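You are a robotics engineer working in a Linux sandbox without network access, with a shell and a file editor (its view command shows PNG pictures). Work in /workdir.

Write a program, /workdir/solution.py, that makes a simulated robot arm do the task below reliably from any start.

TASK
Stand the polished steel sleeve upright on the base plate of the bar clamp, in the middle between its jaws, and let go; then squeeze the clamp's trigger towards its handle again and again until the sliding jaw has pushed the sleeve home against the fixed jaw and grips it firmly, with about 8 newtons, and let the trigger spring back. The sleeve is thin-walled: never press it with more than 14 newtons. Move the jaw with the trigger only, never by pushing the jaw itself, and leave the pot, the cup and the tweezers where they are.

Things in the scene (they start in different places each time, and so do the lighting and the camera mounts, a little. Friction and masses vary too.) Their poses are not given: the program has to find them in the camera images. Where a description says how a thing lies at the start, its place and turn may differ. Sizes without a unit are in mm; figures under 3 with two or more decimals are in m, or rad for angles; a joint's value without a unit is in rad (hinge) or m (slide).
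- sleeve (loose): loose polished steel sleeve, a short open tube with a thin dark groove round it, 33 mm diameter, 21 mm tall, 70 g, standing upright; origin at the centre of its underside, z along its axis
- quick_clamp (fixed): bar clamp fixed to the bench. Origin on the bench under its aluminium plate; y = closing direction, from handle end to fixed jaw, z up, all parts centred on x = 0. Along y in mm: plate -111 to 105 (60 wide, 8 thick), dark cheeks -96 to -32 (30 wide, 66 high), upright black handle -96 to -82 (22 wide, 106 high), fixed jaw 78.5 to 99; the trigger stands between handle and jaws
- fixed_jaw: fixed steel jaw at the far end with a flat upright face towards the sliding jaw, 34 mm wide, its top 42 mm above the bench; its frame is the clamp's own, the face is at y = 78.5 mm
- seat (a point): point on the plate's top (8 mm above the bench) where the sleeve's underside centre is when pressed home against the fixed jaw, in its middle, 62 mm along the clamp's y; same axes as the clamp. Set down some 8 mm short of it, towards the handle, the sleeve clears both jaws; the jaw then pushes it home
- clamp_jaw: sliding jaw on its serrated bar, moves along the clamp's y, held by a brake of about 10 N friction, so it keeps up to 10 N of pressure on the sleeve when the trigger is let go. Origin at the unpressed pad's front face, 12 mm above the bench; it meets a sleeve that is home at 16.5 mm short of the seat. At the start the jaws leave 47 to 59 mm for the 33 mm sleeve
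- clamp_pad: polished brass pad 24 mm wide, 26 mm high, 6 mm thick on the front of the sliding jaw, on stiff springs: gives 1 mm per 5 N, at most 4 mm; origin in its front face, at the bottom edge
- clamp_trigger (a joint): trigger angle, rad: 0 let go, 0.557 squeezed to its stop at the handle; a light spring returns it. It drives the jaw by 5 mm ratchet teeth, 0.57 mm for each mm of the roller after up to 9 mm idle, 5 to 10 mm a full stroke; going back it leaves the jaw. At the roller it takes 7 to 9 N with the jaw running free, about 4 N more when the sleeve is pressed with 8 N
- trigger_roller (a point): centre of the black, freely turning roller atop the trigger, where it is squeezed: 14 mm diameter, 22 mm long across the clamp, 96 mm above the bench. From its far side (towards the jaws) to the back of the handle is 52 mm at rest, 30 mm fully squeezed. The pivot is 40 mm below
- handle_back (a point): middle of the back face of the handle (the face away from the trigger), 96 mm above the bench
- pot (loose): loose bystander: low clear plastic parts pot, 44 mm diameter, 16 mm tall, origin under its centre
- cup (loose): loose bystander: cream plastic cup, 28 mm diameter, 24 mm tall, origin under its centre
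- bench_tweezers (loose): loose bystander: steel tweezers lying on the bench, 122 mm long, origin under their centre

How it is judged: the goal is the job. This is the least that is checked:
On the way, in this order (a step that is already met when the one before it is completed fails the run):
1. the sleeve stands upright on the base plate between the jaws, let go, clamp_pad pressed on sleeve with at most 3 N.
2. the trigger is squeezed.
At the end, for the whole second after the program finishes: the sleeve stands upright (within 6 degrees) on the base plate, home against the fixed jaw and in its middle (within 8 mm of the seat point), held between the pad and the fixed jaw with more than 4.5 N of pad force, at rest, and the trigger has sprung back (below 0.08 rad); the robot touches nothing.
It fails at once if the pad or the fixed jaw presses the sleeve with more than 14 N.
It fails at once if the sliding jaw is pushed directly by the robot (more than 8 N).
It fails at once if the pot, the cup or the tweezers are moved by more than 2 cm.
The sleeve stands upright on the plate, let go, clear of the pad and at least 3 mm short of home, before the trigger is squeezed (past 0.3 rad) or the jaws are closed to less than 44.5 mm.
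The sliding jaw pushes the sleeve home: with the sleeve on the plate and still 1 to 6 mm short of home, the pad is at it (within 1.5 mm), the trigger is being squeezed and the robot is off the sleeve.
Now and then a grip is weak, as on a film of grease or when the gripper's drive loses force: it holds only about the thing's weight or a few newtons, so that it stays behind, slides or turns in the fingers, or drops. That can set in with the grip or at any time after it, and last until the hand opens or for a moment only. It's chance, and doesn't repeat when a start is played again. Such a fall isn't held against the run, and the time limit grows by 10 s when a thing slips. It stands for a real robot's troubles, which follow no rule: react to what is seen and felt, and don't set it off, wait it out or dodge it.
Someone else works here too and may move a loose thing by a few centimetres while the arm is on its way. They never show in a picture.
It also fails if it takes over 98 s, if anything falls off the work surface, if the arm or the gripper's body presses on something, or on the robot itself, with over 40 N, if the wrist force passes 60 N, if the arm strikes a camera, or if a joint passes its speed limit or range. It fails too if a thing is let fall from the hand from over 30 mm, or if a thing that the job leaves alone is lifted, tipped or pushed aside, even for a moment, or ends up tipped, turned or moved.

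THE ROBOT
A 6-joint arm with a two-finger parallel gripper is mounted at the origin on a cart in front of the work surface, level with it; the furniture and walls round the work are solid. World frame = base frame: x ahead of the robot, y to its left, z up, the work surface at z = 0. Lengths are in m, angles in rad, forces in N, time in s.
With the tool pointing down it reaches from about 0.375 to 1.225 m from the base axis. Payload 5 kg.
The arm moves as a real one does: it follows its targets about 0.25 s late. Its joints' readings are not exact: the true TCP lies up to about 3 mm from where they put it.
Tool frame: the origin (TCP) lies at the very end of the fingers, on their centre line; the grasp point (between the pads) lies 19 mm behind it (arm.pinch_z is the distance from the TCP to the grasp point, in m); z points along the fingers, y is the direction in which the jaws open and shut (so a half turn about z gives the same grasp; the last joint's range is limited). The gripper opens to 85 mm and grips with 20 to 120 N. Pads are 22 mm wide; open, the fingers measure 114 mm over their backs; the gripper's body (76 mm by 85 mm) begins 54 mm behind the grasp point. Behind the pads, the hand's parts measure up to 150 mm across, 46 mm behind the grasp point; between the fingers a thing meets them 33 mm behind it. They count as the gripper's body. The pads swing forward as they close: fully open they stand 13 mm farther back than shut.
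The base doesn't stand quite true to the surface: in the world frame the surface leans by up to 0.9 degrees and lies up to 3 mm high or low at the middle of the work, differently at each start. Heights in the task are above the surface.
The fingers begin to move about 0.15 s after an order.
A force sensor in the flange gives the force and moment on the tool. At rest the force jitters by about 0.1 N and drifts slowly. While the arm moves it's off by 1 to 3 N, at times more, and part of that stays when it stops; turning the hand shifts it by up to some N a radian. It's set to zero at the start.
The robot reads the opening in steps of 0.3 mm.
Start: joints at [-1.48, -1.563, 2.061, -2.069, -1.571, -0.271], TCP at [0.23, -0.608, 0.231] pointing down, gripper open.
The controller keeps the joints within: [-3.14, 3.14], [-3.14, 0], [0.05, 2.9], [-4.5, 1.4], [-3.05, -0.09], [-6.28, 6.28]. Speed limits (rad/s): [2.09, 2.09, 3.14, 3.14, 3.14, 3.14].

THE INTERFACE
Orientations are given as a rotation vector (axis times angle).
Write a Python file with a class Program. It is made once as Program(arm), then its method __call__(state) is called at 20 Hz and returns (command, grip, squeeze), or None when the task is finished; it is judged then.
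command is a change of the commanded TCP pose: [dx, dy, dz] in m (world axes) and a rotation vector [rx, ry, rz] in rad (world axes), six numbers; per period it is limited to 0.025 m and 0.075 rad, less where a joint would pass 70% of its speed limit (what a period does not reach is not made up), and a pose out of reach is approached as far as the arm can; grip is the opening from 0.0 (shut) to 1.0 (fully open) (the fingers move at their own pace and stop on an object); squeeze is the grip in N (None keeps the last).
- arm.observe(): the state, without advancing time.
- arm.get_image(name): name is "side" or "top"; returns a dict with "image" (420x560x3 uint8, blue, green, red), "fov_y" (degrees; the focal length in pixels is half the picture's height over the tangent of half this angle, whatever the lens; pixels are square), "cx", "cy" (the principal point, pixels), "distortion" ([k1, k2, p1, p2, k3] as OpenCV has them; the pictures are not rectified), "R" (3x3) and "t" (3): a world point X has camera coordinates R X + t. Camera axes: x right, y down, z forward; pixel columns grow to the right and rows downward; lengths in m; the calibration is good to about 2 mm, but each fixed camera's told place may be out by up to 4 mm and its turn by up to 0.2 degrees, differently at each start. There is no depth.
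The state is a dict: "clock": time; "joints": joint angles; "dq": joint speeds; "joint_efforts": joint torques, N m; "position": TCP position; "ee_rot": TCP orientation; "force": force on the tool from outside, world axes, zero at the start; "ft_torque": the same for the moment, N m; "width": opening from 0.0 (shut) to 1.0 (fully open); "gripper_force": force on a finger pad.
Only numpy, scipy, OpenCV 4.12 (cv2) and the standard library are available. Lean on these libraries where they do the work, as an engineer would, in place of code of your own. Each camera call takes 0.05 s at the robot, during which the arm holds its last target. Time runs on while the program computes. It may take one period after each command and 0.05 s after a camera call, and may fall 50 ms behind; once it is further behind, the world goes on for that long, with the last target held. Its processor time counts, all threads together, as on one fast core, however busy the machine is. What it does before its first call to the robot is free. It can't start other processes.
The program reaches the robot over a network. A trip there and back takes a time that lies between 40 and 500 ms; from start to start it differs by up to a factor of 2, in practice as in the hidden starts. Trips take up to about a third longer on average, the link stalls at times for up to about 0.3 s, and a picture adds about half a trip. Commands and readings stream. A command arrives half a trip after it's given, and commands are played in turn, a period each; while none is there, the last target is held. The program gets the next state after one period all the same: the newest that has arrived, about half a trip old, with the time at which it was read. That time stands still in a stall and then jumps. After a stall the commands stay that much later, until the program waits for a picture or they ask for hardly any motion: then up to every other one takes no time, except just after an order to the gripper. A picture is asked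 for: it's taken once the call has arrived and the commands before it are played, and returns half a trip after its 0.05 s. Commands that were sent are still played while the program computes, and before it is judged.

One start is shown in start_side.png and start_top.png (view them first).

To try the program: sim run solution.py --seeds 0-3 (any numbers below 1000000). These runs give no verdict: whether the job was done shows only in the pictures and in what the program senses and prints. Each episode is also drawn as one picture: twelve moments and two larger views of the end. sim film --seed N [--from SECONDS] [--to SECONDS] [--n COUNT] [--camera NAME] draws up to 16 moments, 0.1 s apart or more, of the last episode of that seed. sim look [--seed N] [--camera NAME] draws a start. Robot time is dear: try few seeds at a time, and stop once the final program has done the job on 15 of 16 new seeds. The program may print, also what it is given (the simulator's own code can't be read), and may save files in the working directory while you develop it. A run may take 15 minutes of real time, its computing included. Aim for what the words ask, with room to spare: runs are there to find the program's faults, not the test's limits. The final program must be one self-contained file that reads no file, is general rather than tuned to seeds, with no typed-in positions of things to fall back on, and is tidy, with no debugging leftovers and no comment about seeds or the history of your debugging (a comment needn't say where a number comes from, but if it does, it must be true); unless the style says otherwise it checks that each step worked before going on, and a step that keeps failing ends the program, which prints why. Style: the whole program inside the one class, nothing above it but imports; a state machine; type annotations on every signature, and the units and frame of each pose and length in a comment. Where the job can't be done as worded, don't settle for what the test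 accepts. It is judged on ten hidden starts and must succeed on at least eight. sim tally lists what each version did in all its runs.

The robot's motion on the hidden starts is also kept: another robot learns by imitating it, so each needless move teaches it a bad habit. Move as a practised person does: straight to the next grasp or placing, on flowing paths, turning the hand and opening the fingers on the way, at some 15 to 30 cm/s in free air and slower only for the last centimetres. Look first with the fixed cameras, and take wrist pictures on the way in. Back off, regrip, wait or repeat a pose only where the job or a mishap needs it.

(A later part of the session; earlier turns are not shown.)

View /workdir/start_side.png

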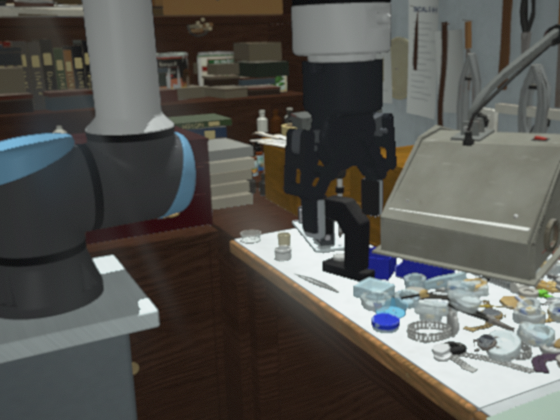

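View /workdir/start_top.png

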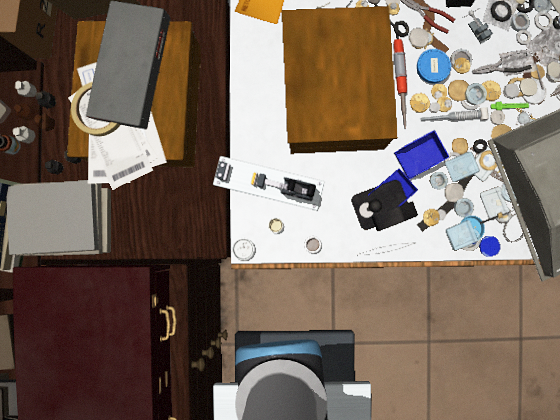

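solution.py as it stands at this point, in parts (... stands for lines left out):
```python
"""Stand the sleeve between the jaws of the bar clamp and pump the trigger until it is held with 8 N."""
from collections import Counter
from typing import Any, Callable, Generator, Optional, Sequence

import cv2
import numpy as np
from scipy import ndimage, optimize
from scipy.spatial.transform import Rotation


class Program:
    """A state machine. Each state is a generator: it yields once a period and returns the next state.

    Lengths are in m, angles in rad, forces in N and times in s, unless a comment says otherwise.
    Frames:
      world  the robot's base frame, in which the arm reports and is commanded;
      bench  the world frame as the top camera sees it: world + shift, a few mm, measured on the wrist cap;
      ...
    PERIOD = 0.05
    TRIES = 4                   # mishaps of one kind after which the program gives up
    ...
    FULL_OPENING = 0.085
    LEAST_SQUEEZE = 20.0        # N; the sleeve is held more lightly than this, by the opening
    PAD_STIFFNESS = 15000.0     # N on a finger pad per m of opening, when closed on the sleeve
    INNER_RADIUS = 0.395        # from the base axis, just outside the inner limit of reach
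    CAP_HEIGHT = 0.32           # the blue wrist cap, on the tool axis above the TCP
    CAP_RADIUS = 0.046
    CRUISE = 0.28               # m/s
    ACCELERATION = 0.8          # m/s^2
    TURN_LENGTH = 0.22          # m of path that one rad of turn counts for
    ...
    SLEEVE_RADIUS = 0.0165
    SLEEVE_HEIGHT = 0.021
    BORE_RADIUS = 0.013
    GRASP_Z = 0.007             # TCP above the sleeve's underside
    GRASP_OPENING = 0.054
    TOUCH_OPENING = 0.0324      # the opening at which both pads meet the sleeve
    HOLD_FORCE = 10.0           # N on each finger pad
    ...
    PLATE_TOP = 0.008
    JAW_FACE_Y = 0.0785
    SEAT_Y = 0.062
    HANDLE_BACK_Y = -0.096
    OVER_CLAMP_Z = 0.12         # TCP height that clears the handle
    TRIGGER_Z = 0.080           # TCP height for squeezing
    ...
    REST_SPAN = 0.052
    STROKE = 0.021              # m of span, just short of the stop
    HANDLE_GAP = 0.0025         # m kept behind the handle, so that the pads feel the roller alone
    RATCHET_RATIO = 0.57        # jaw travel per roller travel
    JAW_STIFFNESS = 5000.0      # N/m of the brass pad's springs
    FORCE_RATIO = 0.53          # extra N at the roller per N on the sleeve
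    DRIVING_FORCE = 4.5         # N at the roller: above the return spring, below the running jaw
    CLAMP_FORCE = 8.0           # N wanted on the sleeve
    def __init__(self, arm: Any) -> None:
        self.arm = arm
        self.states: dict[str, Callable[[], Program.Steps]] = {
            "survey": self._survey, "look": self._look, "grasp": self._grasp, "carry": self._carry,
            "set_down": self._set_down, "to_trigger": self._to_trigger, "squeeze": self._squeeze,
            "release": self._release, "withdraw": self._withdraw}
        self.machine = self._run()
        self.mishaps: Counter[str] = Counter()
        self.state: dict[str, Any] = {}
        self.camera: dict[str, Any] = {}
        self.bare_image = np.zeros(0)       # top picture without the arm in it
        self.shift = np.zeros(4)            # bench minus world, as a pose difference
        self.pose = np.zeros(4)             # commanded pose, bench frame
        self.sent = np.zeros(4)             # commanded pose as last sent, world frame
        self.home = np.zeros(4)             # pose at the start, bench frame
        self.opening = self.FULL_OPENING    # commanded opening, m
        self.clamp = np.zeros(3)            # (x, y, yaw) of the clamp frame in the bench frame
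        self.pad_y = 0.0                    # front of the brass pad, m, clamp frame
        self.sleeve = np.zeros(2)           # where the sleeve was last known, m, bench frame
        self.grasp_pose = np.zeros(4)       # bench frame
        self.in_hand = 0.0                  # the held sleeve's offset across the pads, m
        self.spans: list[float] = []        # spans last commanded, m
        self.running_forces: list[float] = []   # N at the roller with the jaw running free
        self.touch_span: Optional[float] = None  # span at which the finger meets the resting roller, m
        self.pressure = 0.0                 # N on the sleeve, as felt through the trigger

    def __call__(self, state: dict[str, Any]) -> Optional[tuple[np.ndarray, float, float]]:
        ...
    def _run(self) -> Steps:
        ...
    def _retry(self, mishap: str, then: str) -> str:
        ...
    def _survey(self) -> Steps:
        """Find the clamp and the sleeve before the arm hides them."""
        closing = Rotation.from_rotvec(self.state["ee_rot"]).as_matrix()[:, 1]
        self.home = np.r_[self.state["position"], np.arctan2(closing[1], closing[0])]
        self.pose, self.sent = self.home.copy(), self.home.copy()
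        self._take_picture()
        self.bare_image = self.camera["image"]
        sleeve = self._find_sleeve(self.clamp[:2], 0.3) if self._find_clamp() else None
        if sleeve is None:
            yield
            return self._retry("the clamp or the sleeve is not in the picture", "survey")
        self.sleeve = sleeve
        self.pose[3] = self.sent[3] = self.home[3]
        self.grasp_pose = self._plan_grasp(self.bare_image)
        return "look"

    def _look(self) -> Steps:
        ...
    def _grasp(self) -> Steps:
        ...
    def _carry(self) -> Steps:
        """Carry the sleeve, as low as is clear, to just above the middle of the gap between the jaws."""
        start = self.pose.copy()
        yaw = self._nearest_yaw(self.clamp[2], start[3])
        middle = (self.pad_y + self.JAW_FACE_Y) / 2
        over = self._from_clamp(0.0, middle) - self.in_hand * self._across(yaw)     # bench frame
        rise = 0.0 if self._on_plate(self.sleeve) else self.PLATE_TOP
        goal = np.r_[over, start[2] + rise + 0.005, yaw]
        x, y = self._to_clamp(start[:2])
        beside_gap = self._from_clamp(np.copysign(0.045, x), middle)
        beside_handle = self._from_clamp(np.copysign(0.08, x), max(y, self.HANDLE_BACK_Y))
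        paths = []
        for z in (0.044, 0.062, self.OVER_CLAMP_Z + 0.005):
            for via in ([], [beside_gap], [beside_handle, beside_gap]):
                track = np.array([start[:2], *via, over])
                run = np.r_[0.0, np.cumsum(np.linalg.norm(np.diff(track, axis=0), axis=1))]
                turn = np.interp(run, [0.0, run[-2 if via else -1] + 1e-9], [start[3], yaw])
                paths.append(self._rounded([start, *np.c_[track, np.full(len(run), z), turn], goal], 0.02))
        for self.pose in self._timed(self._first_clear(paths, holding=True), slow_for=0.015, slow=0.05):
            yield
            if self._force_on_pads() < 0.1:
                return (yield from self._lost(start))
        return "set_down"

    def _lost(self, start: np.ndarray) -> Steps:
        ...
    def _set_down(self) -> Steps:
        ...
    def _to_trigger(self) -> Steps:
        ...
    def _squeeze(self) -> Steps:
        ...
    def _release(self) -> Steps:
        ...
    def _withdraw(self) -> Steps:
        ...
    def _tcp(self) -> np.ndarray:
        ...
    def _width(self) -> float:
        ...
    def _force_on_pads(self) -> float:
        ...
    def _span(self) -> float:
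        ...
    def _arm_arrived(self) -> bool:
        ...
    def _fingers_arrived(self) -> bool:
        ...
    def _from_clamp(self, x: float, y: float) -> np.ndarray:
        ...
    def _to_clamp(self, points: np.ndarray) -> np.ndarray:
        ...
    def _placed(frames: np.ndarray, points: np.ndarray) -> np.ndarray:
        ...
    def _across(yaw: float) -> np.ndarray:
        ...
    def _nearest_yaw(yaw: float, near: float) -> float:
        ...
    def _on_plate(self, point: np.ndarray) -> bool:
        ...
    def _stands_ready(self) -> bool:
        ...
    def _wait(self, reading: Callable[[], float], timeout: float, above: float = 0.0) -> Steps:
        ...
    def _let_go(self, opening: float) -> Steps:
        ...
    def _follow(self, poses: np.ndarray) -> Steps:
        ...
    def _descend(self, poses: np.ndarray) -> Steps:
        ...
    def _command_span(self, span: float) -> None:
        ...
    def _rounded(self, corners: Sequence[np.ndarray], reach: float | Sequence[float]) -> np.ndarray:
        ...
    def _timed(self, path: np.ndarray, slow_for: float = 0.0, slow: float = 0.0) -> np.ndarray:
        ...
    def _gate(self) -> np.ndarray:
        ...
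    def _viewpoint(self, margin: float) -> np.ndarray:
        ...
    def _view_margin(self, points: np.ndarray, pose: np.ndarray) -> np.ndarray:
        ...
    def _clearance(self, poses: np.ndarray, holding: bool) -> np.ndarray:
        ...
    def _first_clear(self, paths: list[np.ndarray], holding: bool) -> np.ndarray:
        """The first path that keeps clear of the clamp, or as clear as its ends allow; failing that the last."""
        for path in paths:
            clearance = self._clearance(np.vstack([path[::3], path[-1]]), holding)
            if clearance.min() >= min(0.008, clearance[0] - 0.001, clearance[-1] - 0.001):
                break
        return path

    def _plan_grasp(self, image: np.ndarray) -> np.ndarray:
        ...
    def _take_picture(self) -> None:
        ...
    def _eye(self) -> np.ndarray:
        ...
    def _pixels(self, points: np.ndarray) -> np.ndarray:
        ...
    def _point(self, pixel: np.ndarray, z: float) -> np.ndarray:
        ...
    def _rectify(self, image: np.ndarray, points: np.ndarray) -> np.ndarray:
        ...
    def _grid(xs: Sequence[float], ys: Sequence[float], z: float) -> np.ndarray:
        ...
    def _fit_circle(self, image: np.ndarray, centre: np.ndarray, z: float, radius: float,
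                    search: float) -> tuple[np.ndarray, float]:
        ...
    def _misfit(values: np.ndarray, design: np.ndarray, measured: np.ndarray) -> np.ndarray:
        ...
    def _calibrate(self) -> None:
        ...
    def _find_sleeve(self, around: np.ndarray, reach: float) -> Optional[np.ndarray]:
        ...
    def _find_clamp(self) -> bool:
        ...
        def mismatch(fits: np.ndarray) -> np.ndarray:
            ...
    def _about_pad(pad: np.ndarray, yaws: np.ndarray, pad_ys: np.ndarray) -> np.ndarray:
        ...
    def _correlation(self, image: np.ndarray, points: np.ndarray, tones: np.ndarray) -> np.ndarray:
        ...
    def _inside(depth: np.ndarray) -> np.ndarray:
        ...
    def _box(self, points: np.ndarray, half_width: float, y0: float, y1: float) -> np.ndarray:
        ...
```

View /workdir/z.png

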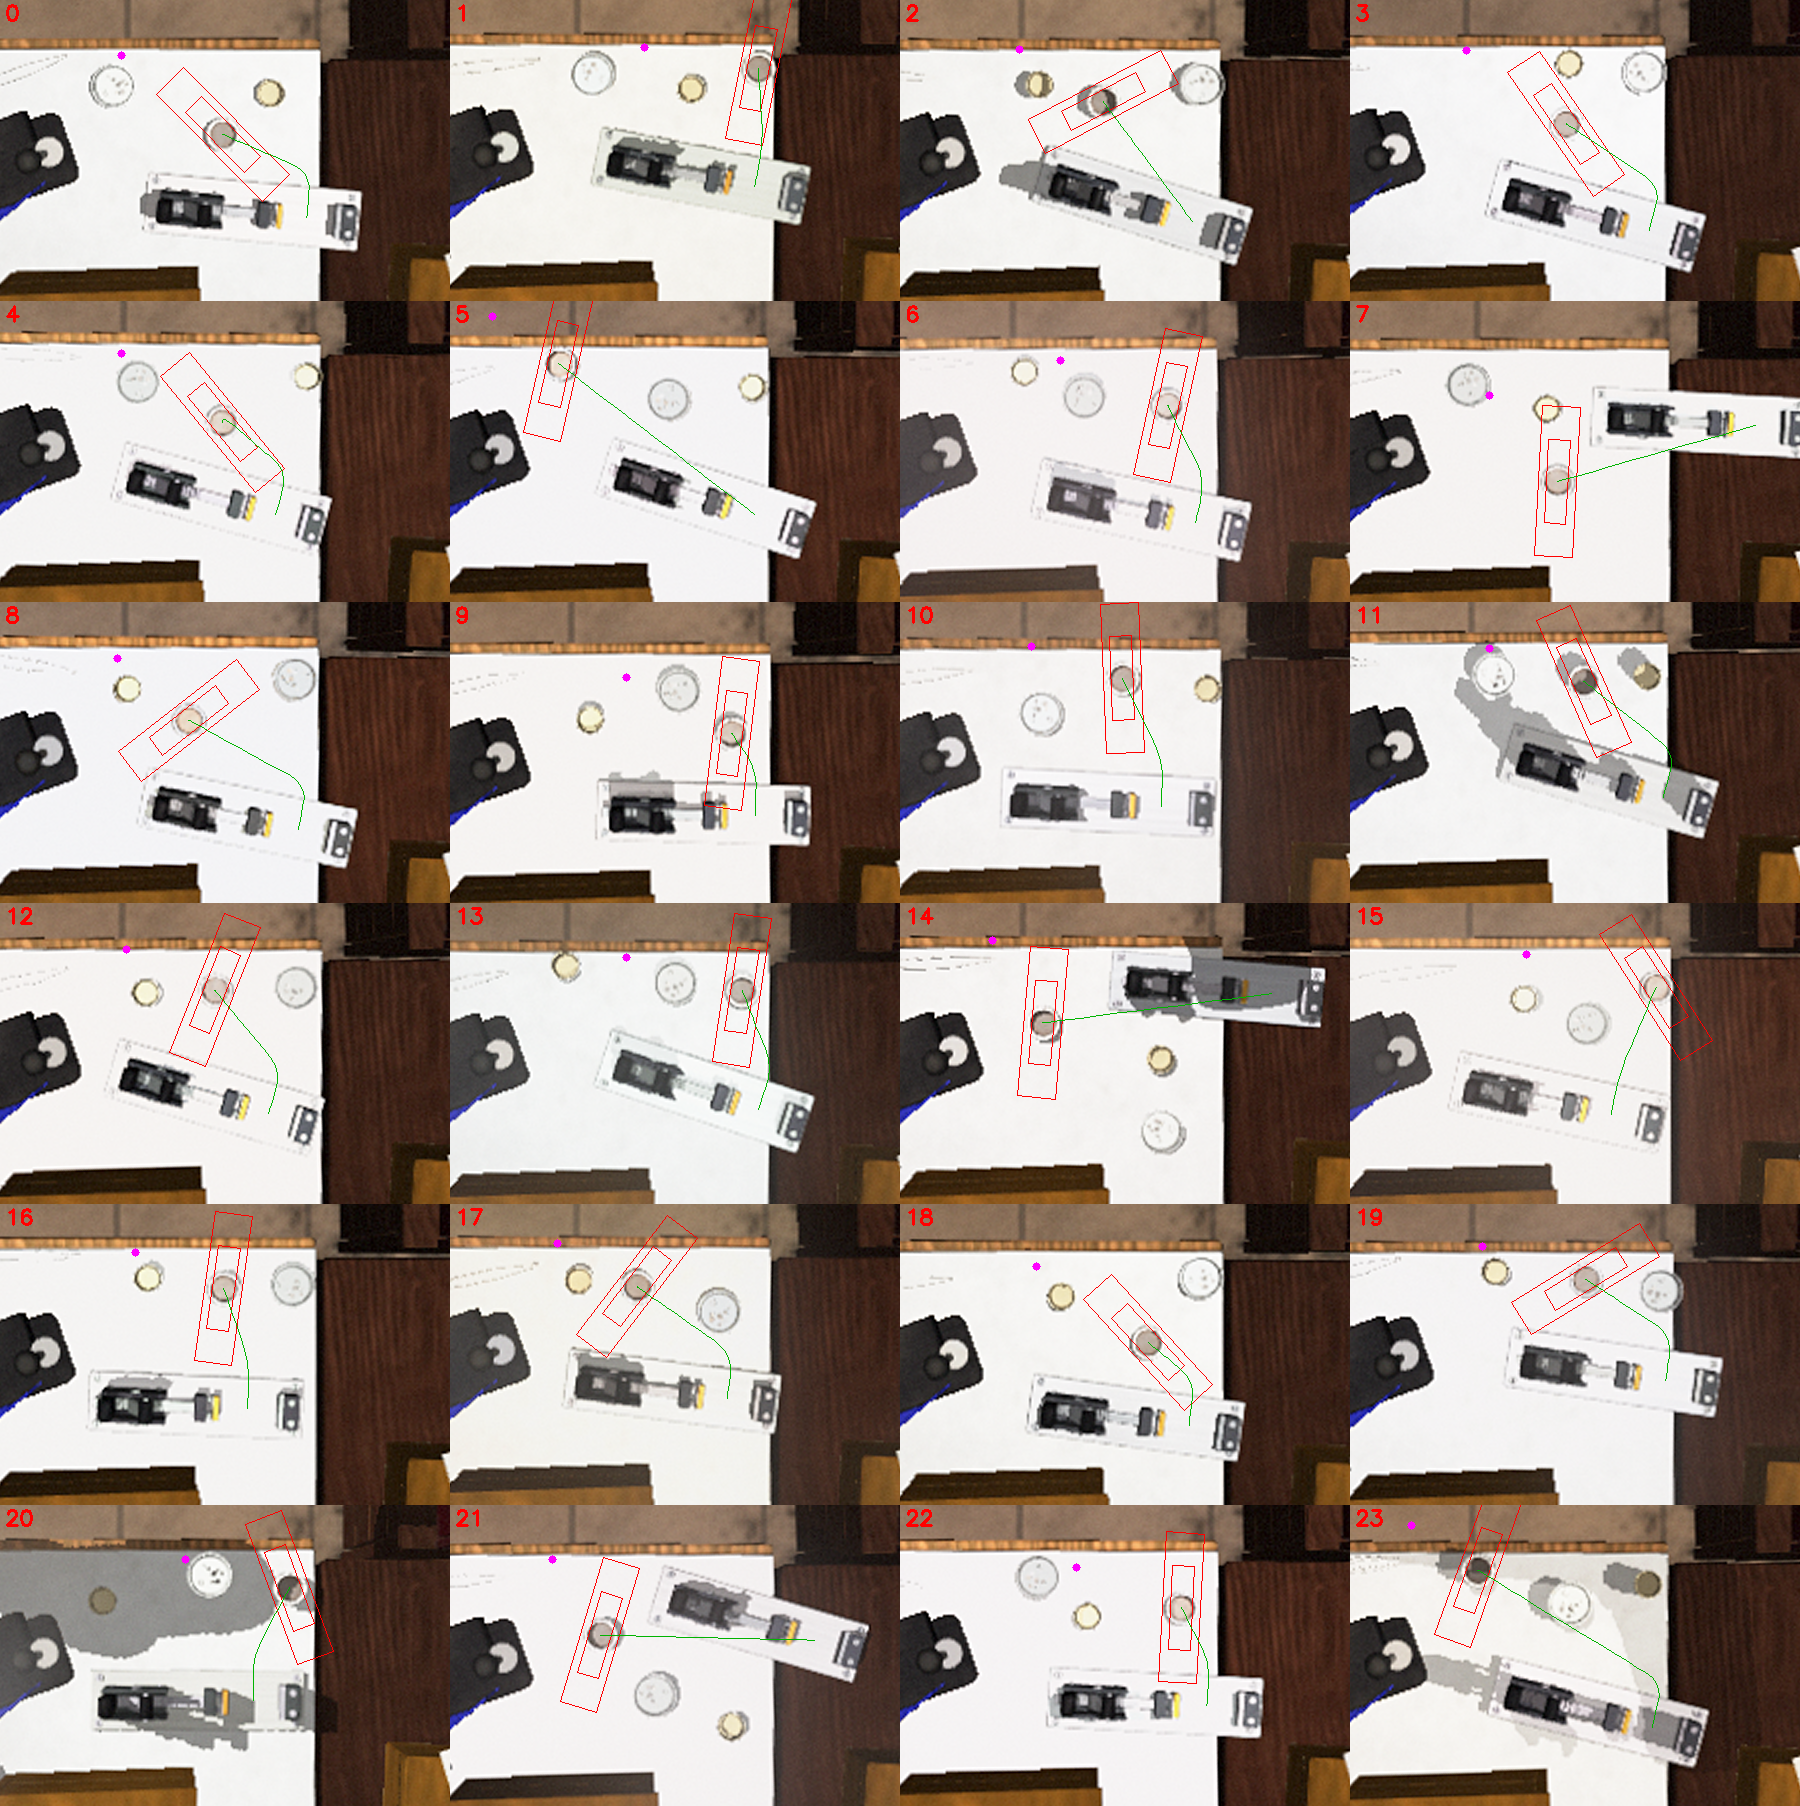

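```bash
cd /workdir; python3 - <<'E'
s=open('solution.py').read()
a=s.index("        x, y = self._to_clamp(start[:2])\n"); b=s.index("        for self.pose in self._timed(self._first_clear(paths, holding=True)")
s=s[:a]+'''        near_side = np.copysign(1.0, self._to_clamp(start[:2])[0])
        vias = [[]]
        for side in (near_side, -near_side):
            beside = [self._from_clamp(side * x, y) for x, y in ((0.078, -0.1), (0.078, -0.03), (0.045, middle))]
            vias += [beside[2:], beside[1:], beside]
        paths = []
        for z, via in [*product((0.044, 0.062), vias[:4]), *product((0.062,), vias[4:]), (self.OVER_CLAMP_Z + 0.01, [])]:
            track = np.array([start[:2], *via, over])
            run = np.r_[0.0, np.cumsum(np.linalg.norm(np.diff(track, axis=0), axis=1))]
            turn = np.interp(run, [0.0, run[-2 if via else -1] + 1e-9], [start[3], yaw])
            corners = [start, *np.c_[track, np.full(len(run), z), turn], goal]
            paths.append(self._rounded(corners, [0.02, *[0.03] * len(via), 0.02]))
'''+s[b:]
s=s.replace("from collections import Counter\n","from collections import Counter\nfrom itertools import product\n")
s=s.replace('''"""The first path that keeps clear of the clamp, or as clear as its ends allow; failing that the last."""''','''"""The first path within reach that clears the clamp (as well as its ends allow); else the last."""''')
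s=s.replace('''            if clearance.min() >= min(0.008, clearance[0] - 0.001, clearance[-1] - 0.001):
''','''            radius = np.linalg.norm(path[:, :2], axis=1)
            if (clearance.min() >= min(0.008, clearance[0] - 0.001, clearance[-1] - 0.001)
                    and radius.min() >= min(self.INNER_RADIUS, radius[0]) - 0.012):
''')
s=s.replace("        self.pose[3] = self.sent[3] = self.home[3]\n","")
open('solution.py','w').write(s)
E
cat > dev/mk.py <<'E'
s=open('/workdir/solution.py').read().replace('class Program:','class Base:').replace('Program.Steps','Base.Steps')
s+='''

import pickle
class Program(Base):
    def __init__(self, arm):
        super().__init__(arm); self.log=[]; self.pics=[]; self.name=''; self.id=None
    def save(self):
        pickle.dump((self.log,self.pics),open('/workdir/data/run_%s.pkl'%self.id,'wb'))
    def _run(self):
        name="survey"
        while name!="end":
            self.name=name; t=self.state['clock']
            name=yield from self.states[name]()
            x=self._to_clamp(self.sleeve)*1000
            print('%5.1f %-10s sl(%.1f,%.1f) pad %.1f w %.1f gf %.1f z %.1f P %.1f'%(t,self.name,*x,self.pad_y*1000,self._width()*1000,self._force_on_pads(),self._tcp()[2]*1000,self.pressure), 'inhand %.1f'%(self.in_hand*1000) if self.name=='grasp' else '', 'touch %.1f run %.2f'%((self.touch_span or 0)*1000,np.median(self.running_forces or [0])) if self.name=='squeeze' else '')
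            if self.name in('look','grasp','set_down','to_trigger') or name=='end': self.save()
    def _take_picture(self):
        super()._take_picture()
        if self.id is None: self.id='%08x'%int(abs(self.camera['t'][0])*1e10); print('ID',self.id)
        self.pics.append((self.name,self.camera,self.state,self.shift.copy(),self.pose.copy(),self.clamp.copy()))
    def _calibrate(self):
        super()._calibrate(); print('        shift',np.round(self.shift[:2]*1000,1),'lag %.1f'%(1000*np.linalg.norm(self._tcp()-self.pose[:3])))
    def _find_sleeve(self,a,r):
        p=super()._find_sleeve(a,r)
        if self.name=='withdraw' or p is None: print('        seen',None if p is None else np.round(self._to_clamp(p)*1000,1))
        return p
    def __call__(self,st):
        r=super().__call__(st)
        self.log.append(dict(st,name=self.name,pose=self.pose.copy(),op=self.opening,span=self._span(),spc=self.spans[-1] if self.spans else 0,P=self.pressure,pad=self.pad_y))
        if r is None: self.save()
        return r
'''
open('/workdir/dev/logged.py','w').write(s)
E
cat > dev/go.sh <<'E'
cd /workdir; python3 dev/mk.py; sim run dev/logged.py --seeds $1 > o.txt; cat o.txt
python3 - <<'P'
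import re,os
for m in re.finditer(r'seed (\d+): .*?ID (\w+)',open('o.txt').read(),re.S):
    if os.path.exists(f'data/run_{m[2]}.pkl'): os.rename(f'data/run_{m[2]}.pkl',f'data/log_{m[1]}.pkl')
P
E
cd dev; python3 off.py | cut -c1-3,58-; bash go.sh 0-1
```

```text
0 [iew [ 0.4056 -0.0785  0.1349] d 0.181 carry z 0.062 t 2.0 clr 0.010 0.88
1 [ew [ 0.3979 -0.0055  0.1303] d 0.169 carry z 0.044 t 1.4 clr 0.009 0.43
2 [view [ 0.399  -0.0805  0.1344] d 0.161 carry z 0.062 t 2.3 clr 0.011 0.48
3 [iew [ 0.4004 -0.0836  0.1354] d 0.178 carry z 0.062 t 2.1 clr 0.009 0.44
4 [iew [ 0.4022 -0.0786  0.1349] d 0.177 carry z 0.062 t 2.1 clr 0.008 0.41
5 [view [ 0.3652 -0.1573  0.1481] d 0.163 carry z 0.062 t 2.2 clr 0.012 0.42
6 [ew [ 0.4096 -0.0391  0.1318] d 0.170 carry z 0.044 t 1.4 clr 0.009 0.48
7 [ew [ 0.4447 -0.0608  0.1313] d 0.166 carry z 0.062 t 2.1 clr 0.008 0.49
8 [0 view [ 0.4061 -0.082   0.1338] d 0.158 carry z 0.062 t 2.0 clr 0.008 0.41
9 [iew [ 0.426  -0.0233  0.1308] d 0.172 carry z 0.044 t 1.2 clr 0.012 0.47
10 iew [ 0.3943 -0.0683  0.1333] d 0.159 carry z 0.044 t 1.4 clr 0.010 0.54
11 view [ 0.3966 -0.0606  0.1328] d 0.161 carry z 0.062 t 2.0 clr 0.007 0.45
12 view [ 0.3964 -0.074   0.1338] d 0.160 carry z 0.062 t 1.7 clr 0.007 0.46
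13 view [ 0.404  -0.0239  0.1313] d 0.173 carry z 0.044 t 1.4 clr 0.007 0.41
14  view [ 0.3877 -0.1077  0.1379] d 0.163 carry z 0.062 t 2.2 clr 0.010 0.45
15 view [ 0.4014 -0.0233  0.1318] d 0.183 carry z 0.044 t 1.7 clr 0.010 0.44
16 -5 view [ 0.3985 -0.0643  0.1328] d 0.158 carry z 0.044 t 1.4 clr 0.013 0.49
17 30 view [ 0.3895 -0.0929  0.1359] d 0.158 carry z 0.062 t 1.9 clr 0.009 0.42
18 view [ 0.4122 -0.0638  0.1338] d 0.185 carry z 0.044 t 1.7 clr 0.009 0.44
19  view [ 0.3928 -0.0676  0.1338] d 0.167 carry z 0.062 t 2.0 clr 0.009 0.43
20 view [ 0.4049 -0.0147  0.1303] d 0.164 carry z 0.044 t 1.4 clr 0.008 0.44
21  view [ 0.4044 -0.0972  0.1349] d 0.156 carry z 0.062 t 2.1 clr 0.007 0.40
22 0 view [ 0.4127 -0.0235  0.1308] d 0.167 carry z 0.044 t 1.3 clr 0.012 0.45
23 5 view [ 0.3708 -0.1385  0.1446] d 0.159 carry z 0.062 t 2.1 clr 0.008 0.55
seed 0: stopped at 98.01 s: out of time (98.01 s, 0.33 s of it while the program computed)
  peaks (forces smoothed over 0.04 s; joint_speed as a share of its limit): {'wrist_N': 26.81, 'joint_speed': 0.42}
  printed:
    ID 025d1c6e
      0.0 survey     sl(-74.9,-39.0) pad 26.0 w 85.1 gf 0.0 z 231.3 P 0.0  
            shift [-5.3 -6.4] lag 16.8
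      0.1 look       sl(-74.9,-39.0) pad 26.0 w 53.9 gf 0.0 z 137.1 P 0.0  
            shift [0.  2.3] lag 0.8
      3.0 grasp      sl(-74.9,-39.0) pad 26.0 w 32.1 gf 9.7 z 7.3 P 0.0 inhand 2.4 
      5.3 carry      sl(-74.9,-39.0) pad 26.0 w 32.1 gf 9.4 z 35.4 P 0.0  
      7.1 set_down   sl(0.0,52.3) pad 26.0 w 41.5 gf 0.0 z 14.8 P 0.0  
            shift [0.5 2.2] lag 0.3
      8.3 to_trigger sl(4.3,54.2) pad 26.0 w 63.9 gf 0.0 z 80.3 P 0.0  
     11.2 squeeze    sl(4.3,54.2) pad 33.7 w 33.6 gf 6.7 z 80.0 P 0.0  touch 51.8 run 13.36
     16.1 release    sl(4.3,54.2) pad 33.7 w 57.4 gf 0.0 z 80.0 P 0.0  
     16.9 squeeze    sl(4.3,54.2) pad 43.9 w 33.6 gf 6.8 z 79.9 P 0.3  touch 51.8 run 13.36
     25.4 release    sl(4.3,54.2) pad 43.9 w 57.4 gf 0.0 z 80.0 P 0.3  
     26.1 squeeze    sl(4.3,54.2) pad 50.1 w 40.1 gf 8.3 z 79.9 P 6.3  touch 51.8 run 13.36
     33.0 release    sl(4.3,54.2) pad 50.1 w 57.4 gf 0.0 z 80.0 P 6.3  
     33.5 squeeze    sl(4.3,54.2) pad 51.7 w 49.5 gf 7.8 z 79.9 P 6.3  touch 51.8 run 13.36
     49.6 release    sl(4.3,54.2) pad 51.7 w 57.2 gf 0.0 z 80.0 P 6.3  
     50.1 squeeze    sl(4.3,54.2) pad 53.4 w 49.5 gf 7.8 z 79.9 P 6.3  touch 51.8 run 13.36
     67.6 release    sl(4.3,54.2) pad 53.4 w 57.2 gf 0.0 z 80.0 P 6.3  
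     68.2 squeeze    sl(4.3,54.2) pad 54.9 w 49.8 gf 7.7 z 79.9 P 6.3  touch 51.8 run 13.36
     86.0 release    sl(4.3,54.2) pad 54.9 w 57.2 gf 0.0 z 80.0 P 6.3  
seed 1: ran (28.22 s, 0.36 s of it while the program computed)
  peaks (forces smoothed over 0.04 s; joint_speed as a share of its limit): {'wrist_N': 20.77, 'joint_speed': 0.42}
  printed:
    ID 031adb90
      0.0 survey     sl(-116.8,33.2) pad 26.7 w 85.1 gf 0.0 z 231.4 P 0.0  
            shift [-6.8 -5.7] lag 16.2
      0.1 look       sl(-116.7,33.3) pad 26.7 w 53.9 gf 0.0 z 131.8 P 0.0  
            shift [-5.2  5.2] lag 0.4
      3.4 grasp      sl(-116.7,33.3) pad 26.7 w 31.8 gf 9.0 z 7.1 P 0.0 inhand 11.1 
      5.9 carry      sl(-116.7,33.3) pad 26.7 w 31.8 gf 8.9 z 34.2 P 0.0  
      7.3 set_down   sl(-0.0,52.6) pad 26.7 w 38.9 gf 0.0 z 12.3 P 0.0  
            shift [-5.4  6. ] lag 0.2
      8.8 to_trigger sl(3.2,52.6) pad 26.7 w 63.9 gf 0.0 z 80.2 P 0.0  
     11.8 squeeze    sl(3.2,52.6) pad 34.5 w 33.9 gf 4.2 z 79.9 P 0.0  touch 52.4 run 8.47
     14.2 release    sl(3.2,52.6) pad 34.5 w 58.0 gf 0.0 z 80.0 P 0.0  
     14.8 squeeze    sl(3.2,52.6) pad 45.1 w 33.9 gf 4.2 z 80.0 P 0.7  touch 52.4 run 9.04
     16.9 release    sl(3.2,52.6) pad 45.1 w 58.0 gf 0.0 z 80.0 P 0.7  
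     17.6 squeeze    sl(3.2,52.6) pad 49.9 w 43.3 gf 6.4 z 79.9 P 7.0  touch 52.4 run 9.04
     25.0 release    sl(3.2,52.6) pad 49.9 w 58.0 gf 0.0 z 80.0 P 7.0  
            seen [ 3.9 63. ]
    The sleeve is at its seat, pressed with about 7.0 N.
     25.6 withdraw   sl(3.2,52.6) pad 49.9 w 63.9 gf 0.0 z 124.2 P 7.0  
seed 0 drawn, picture: /workdir/pics/film_31_0.png
seed 1 drawn, picture: /workdir/pics/film_31_1.png
2 run
```

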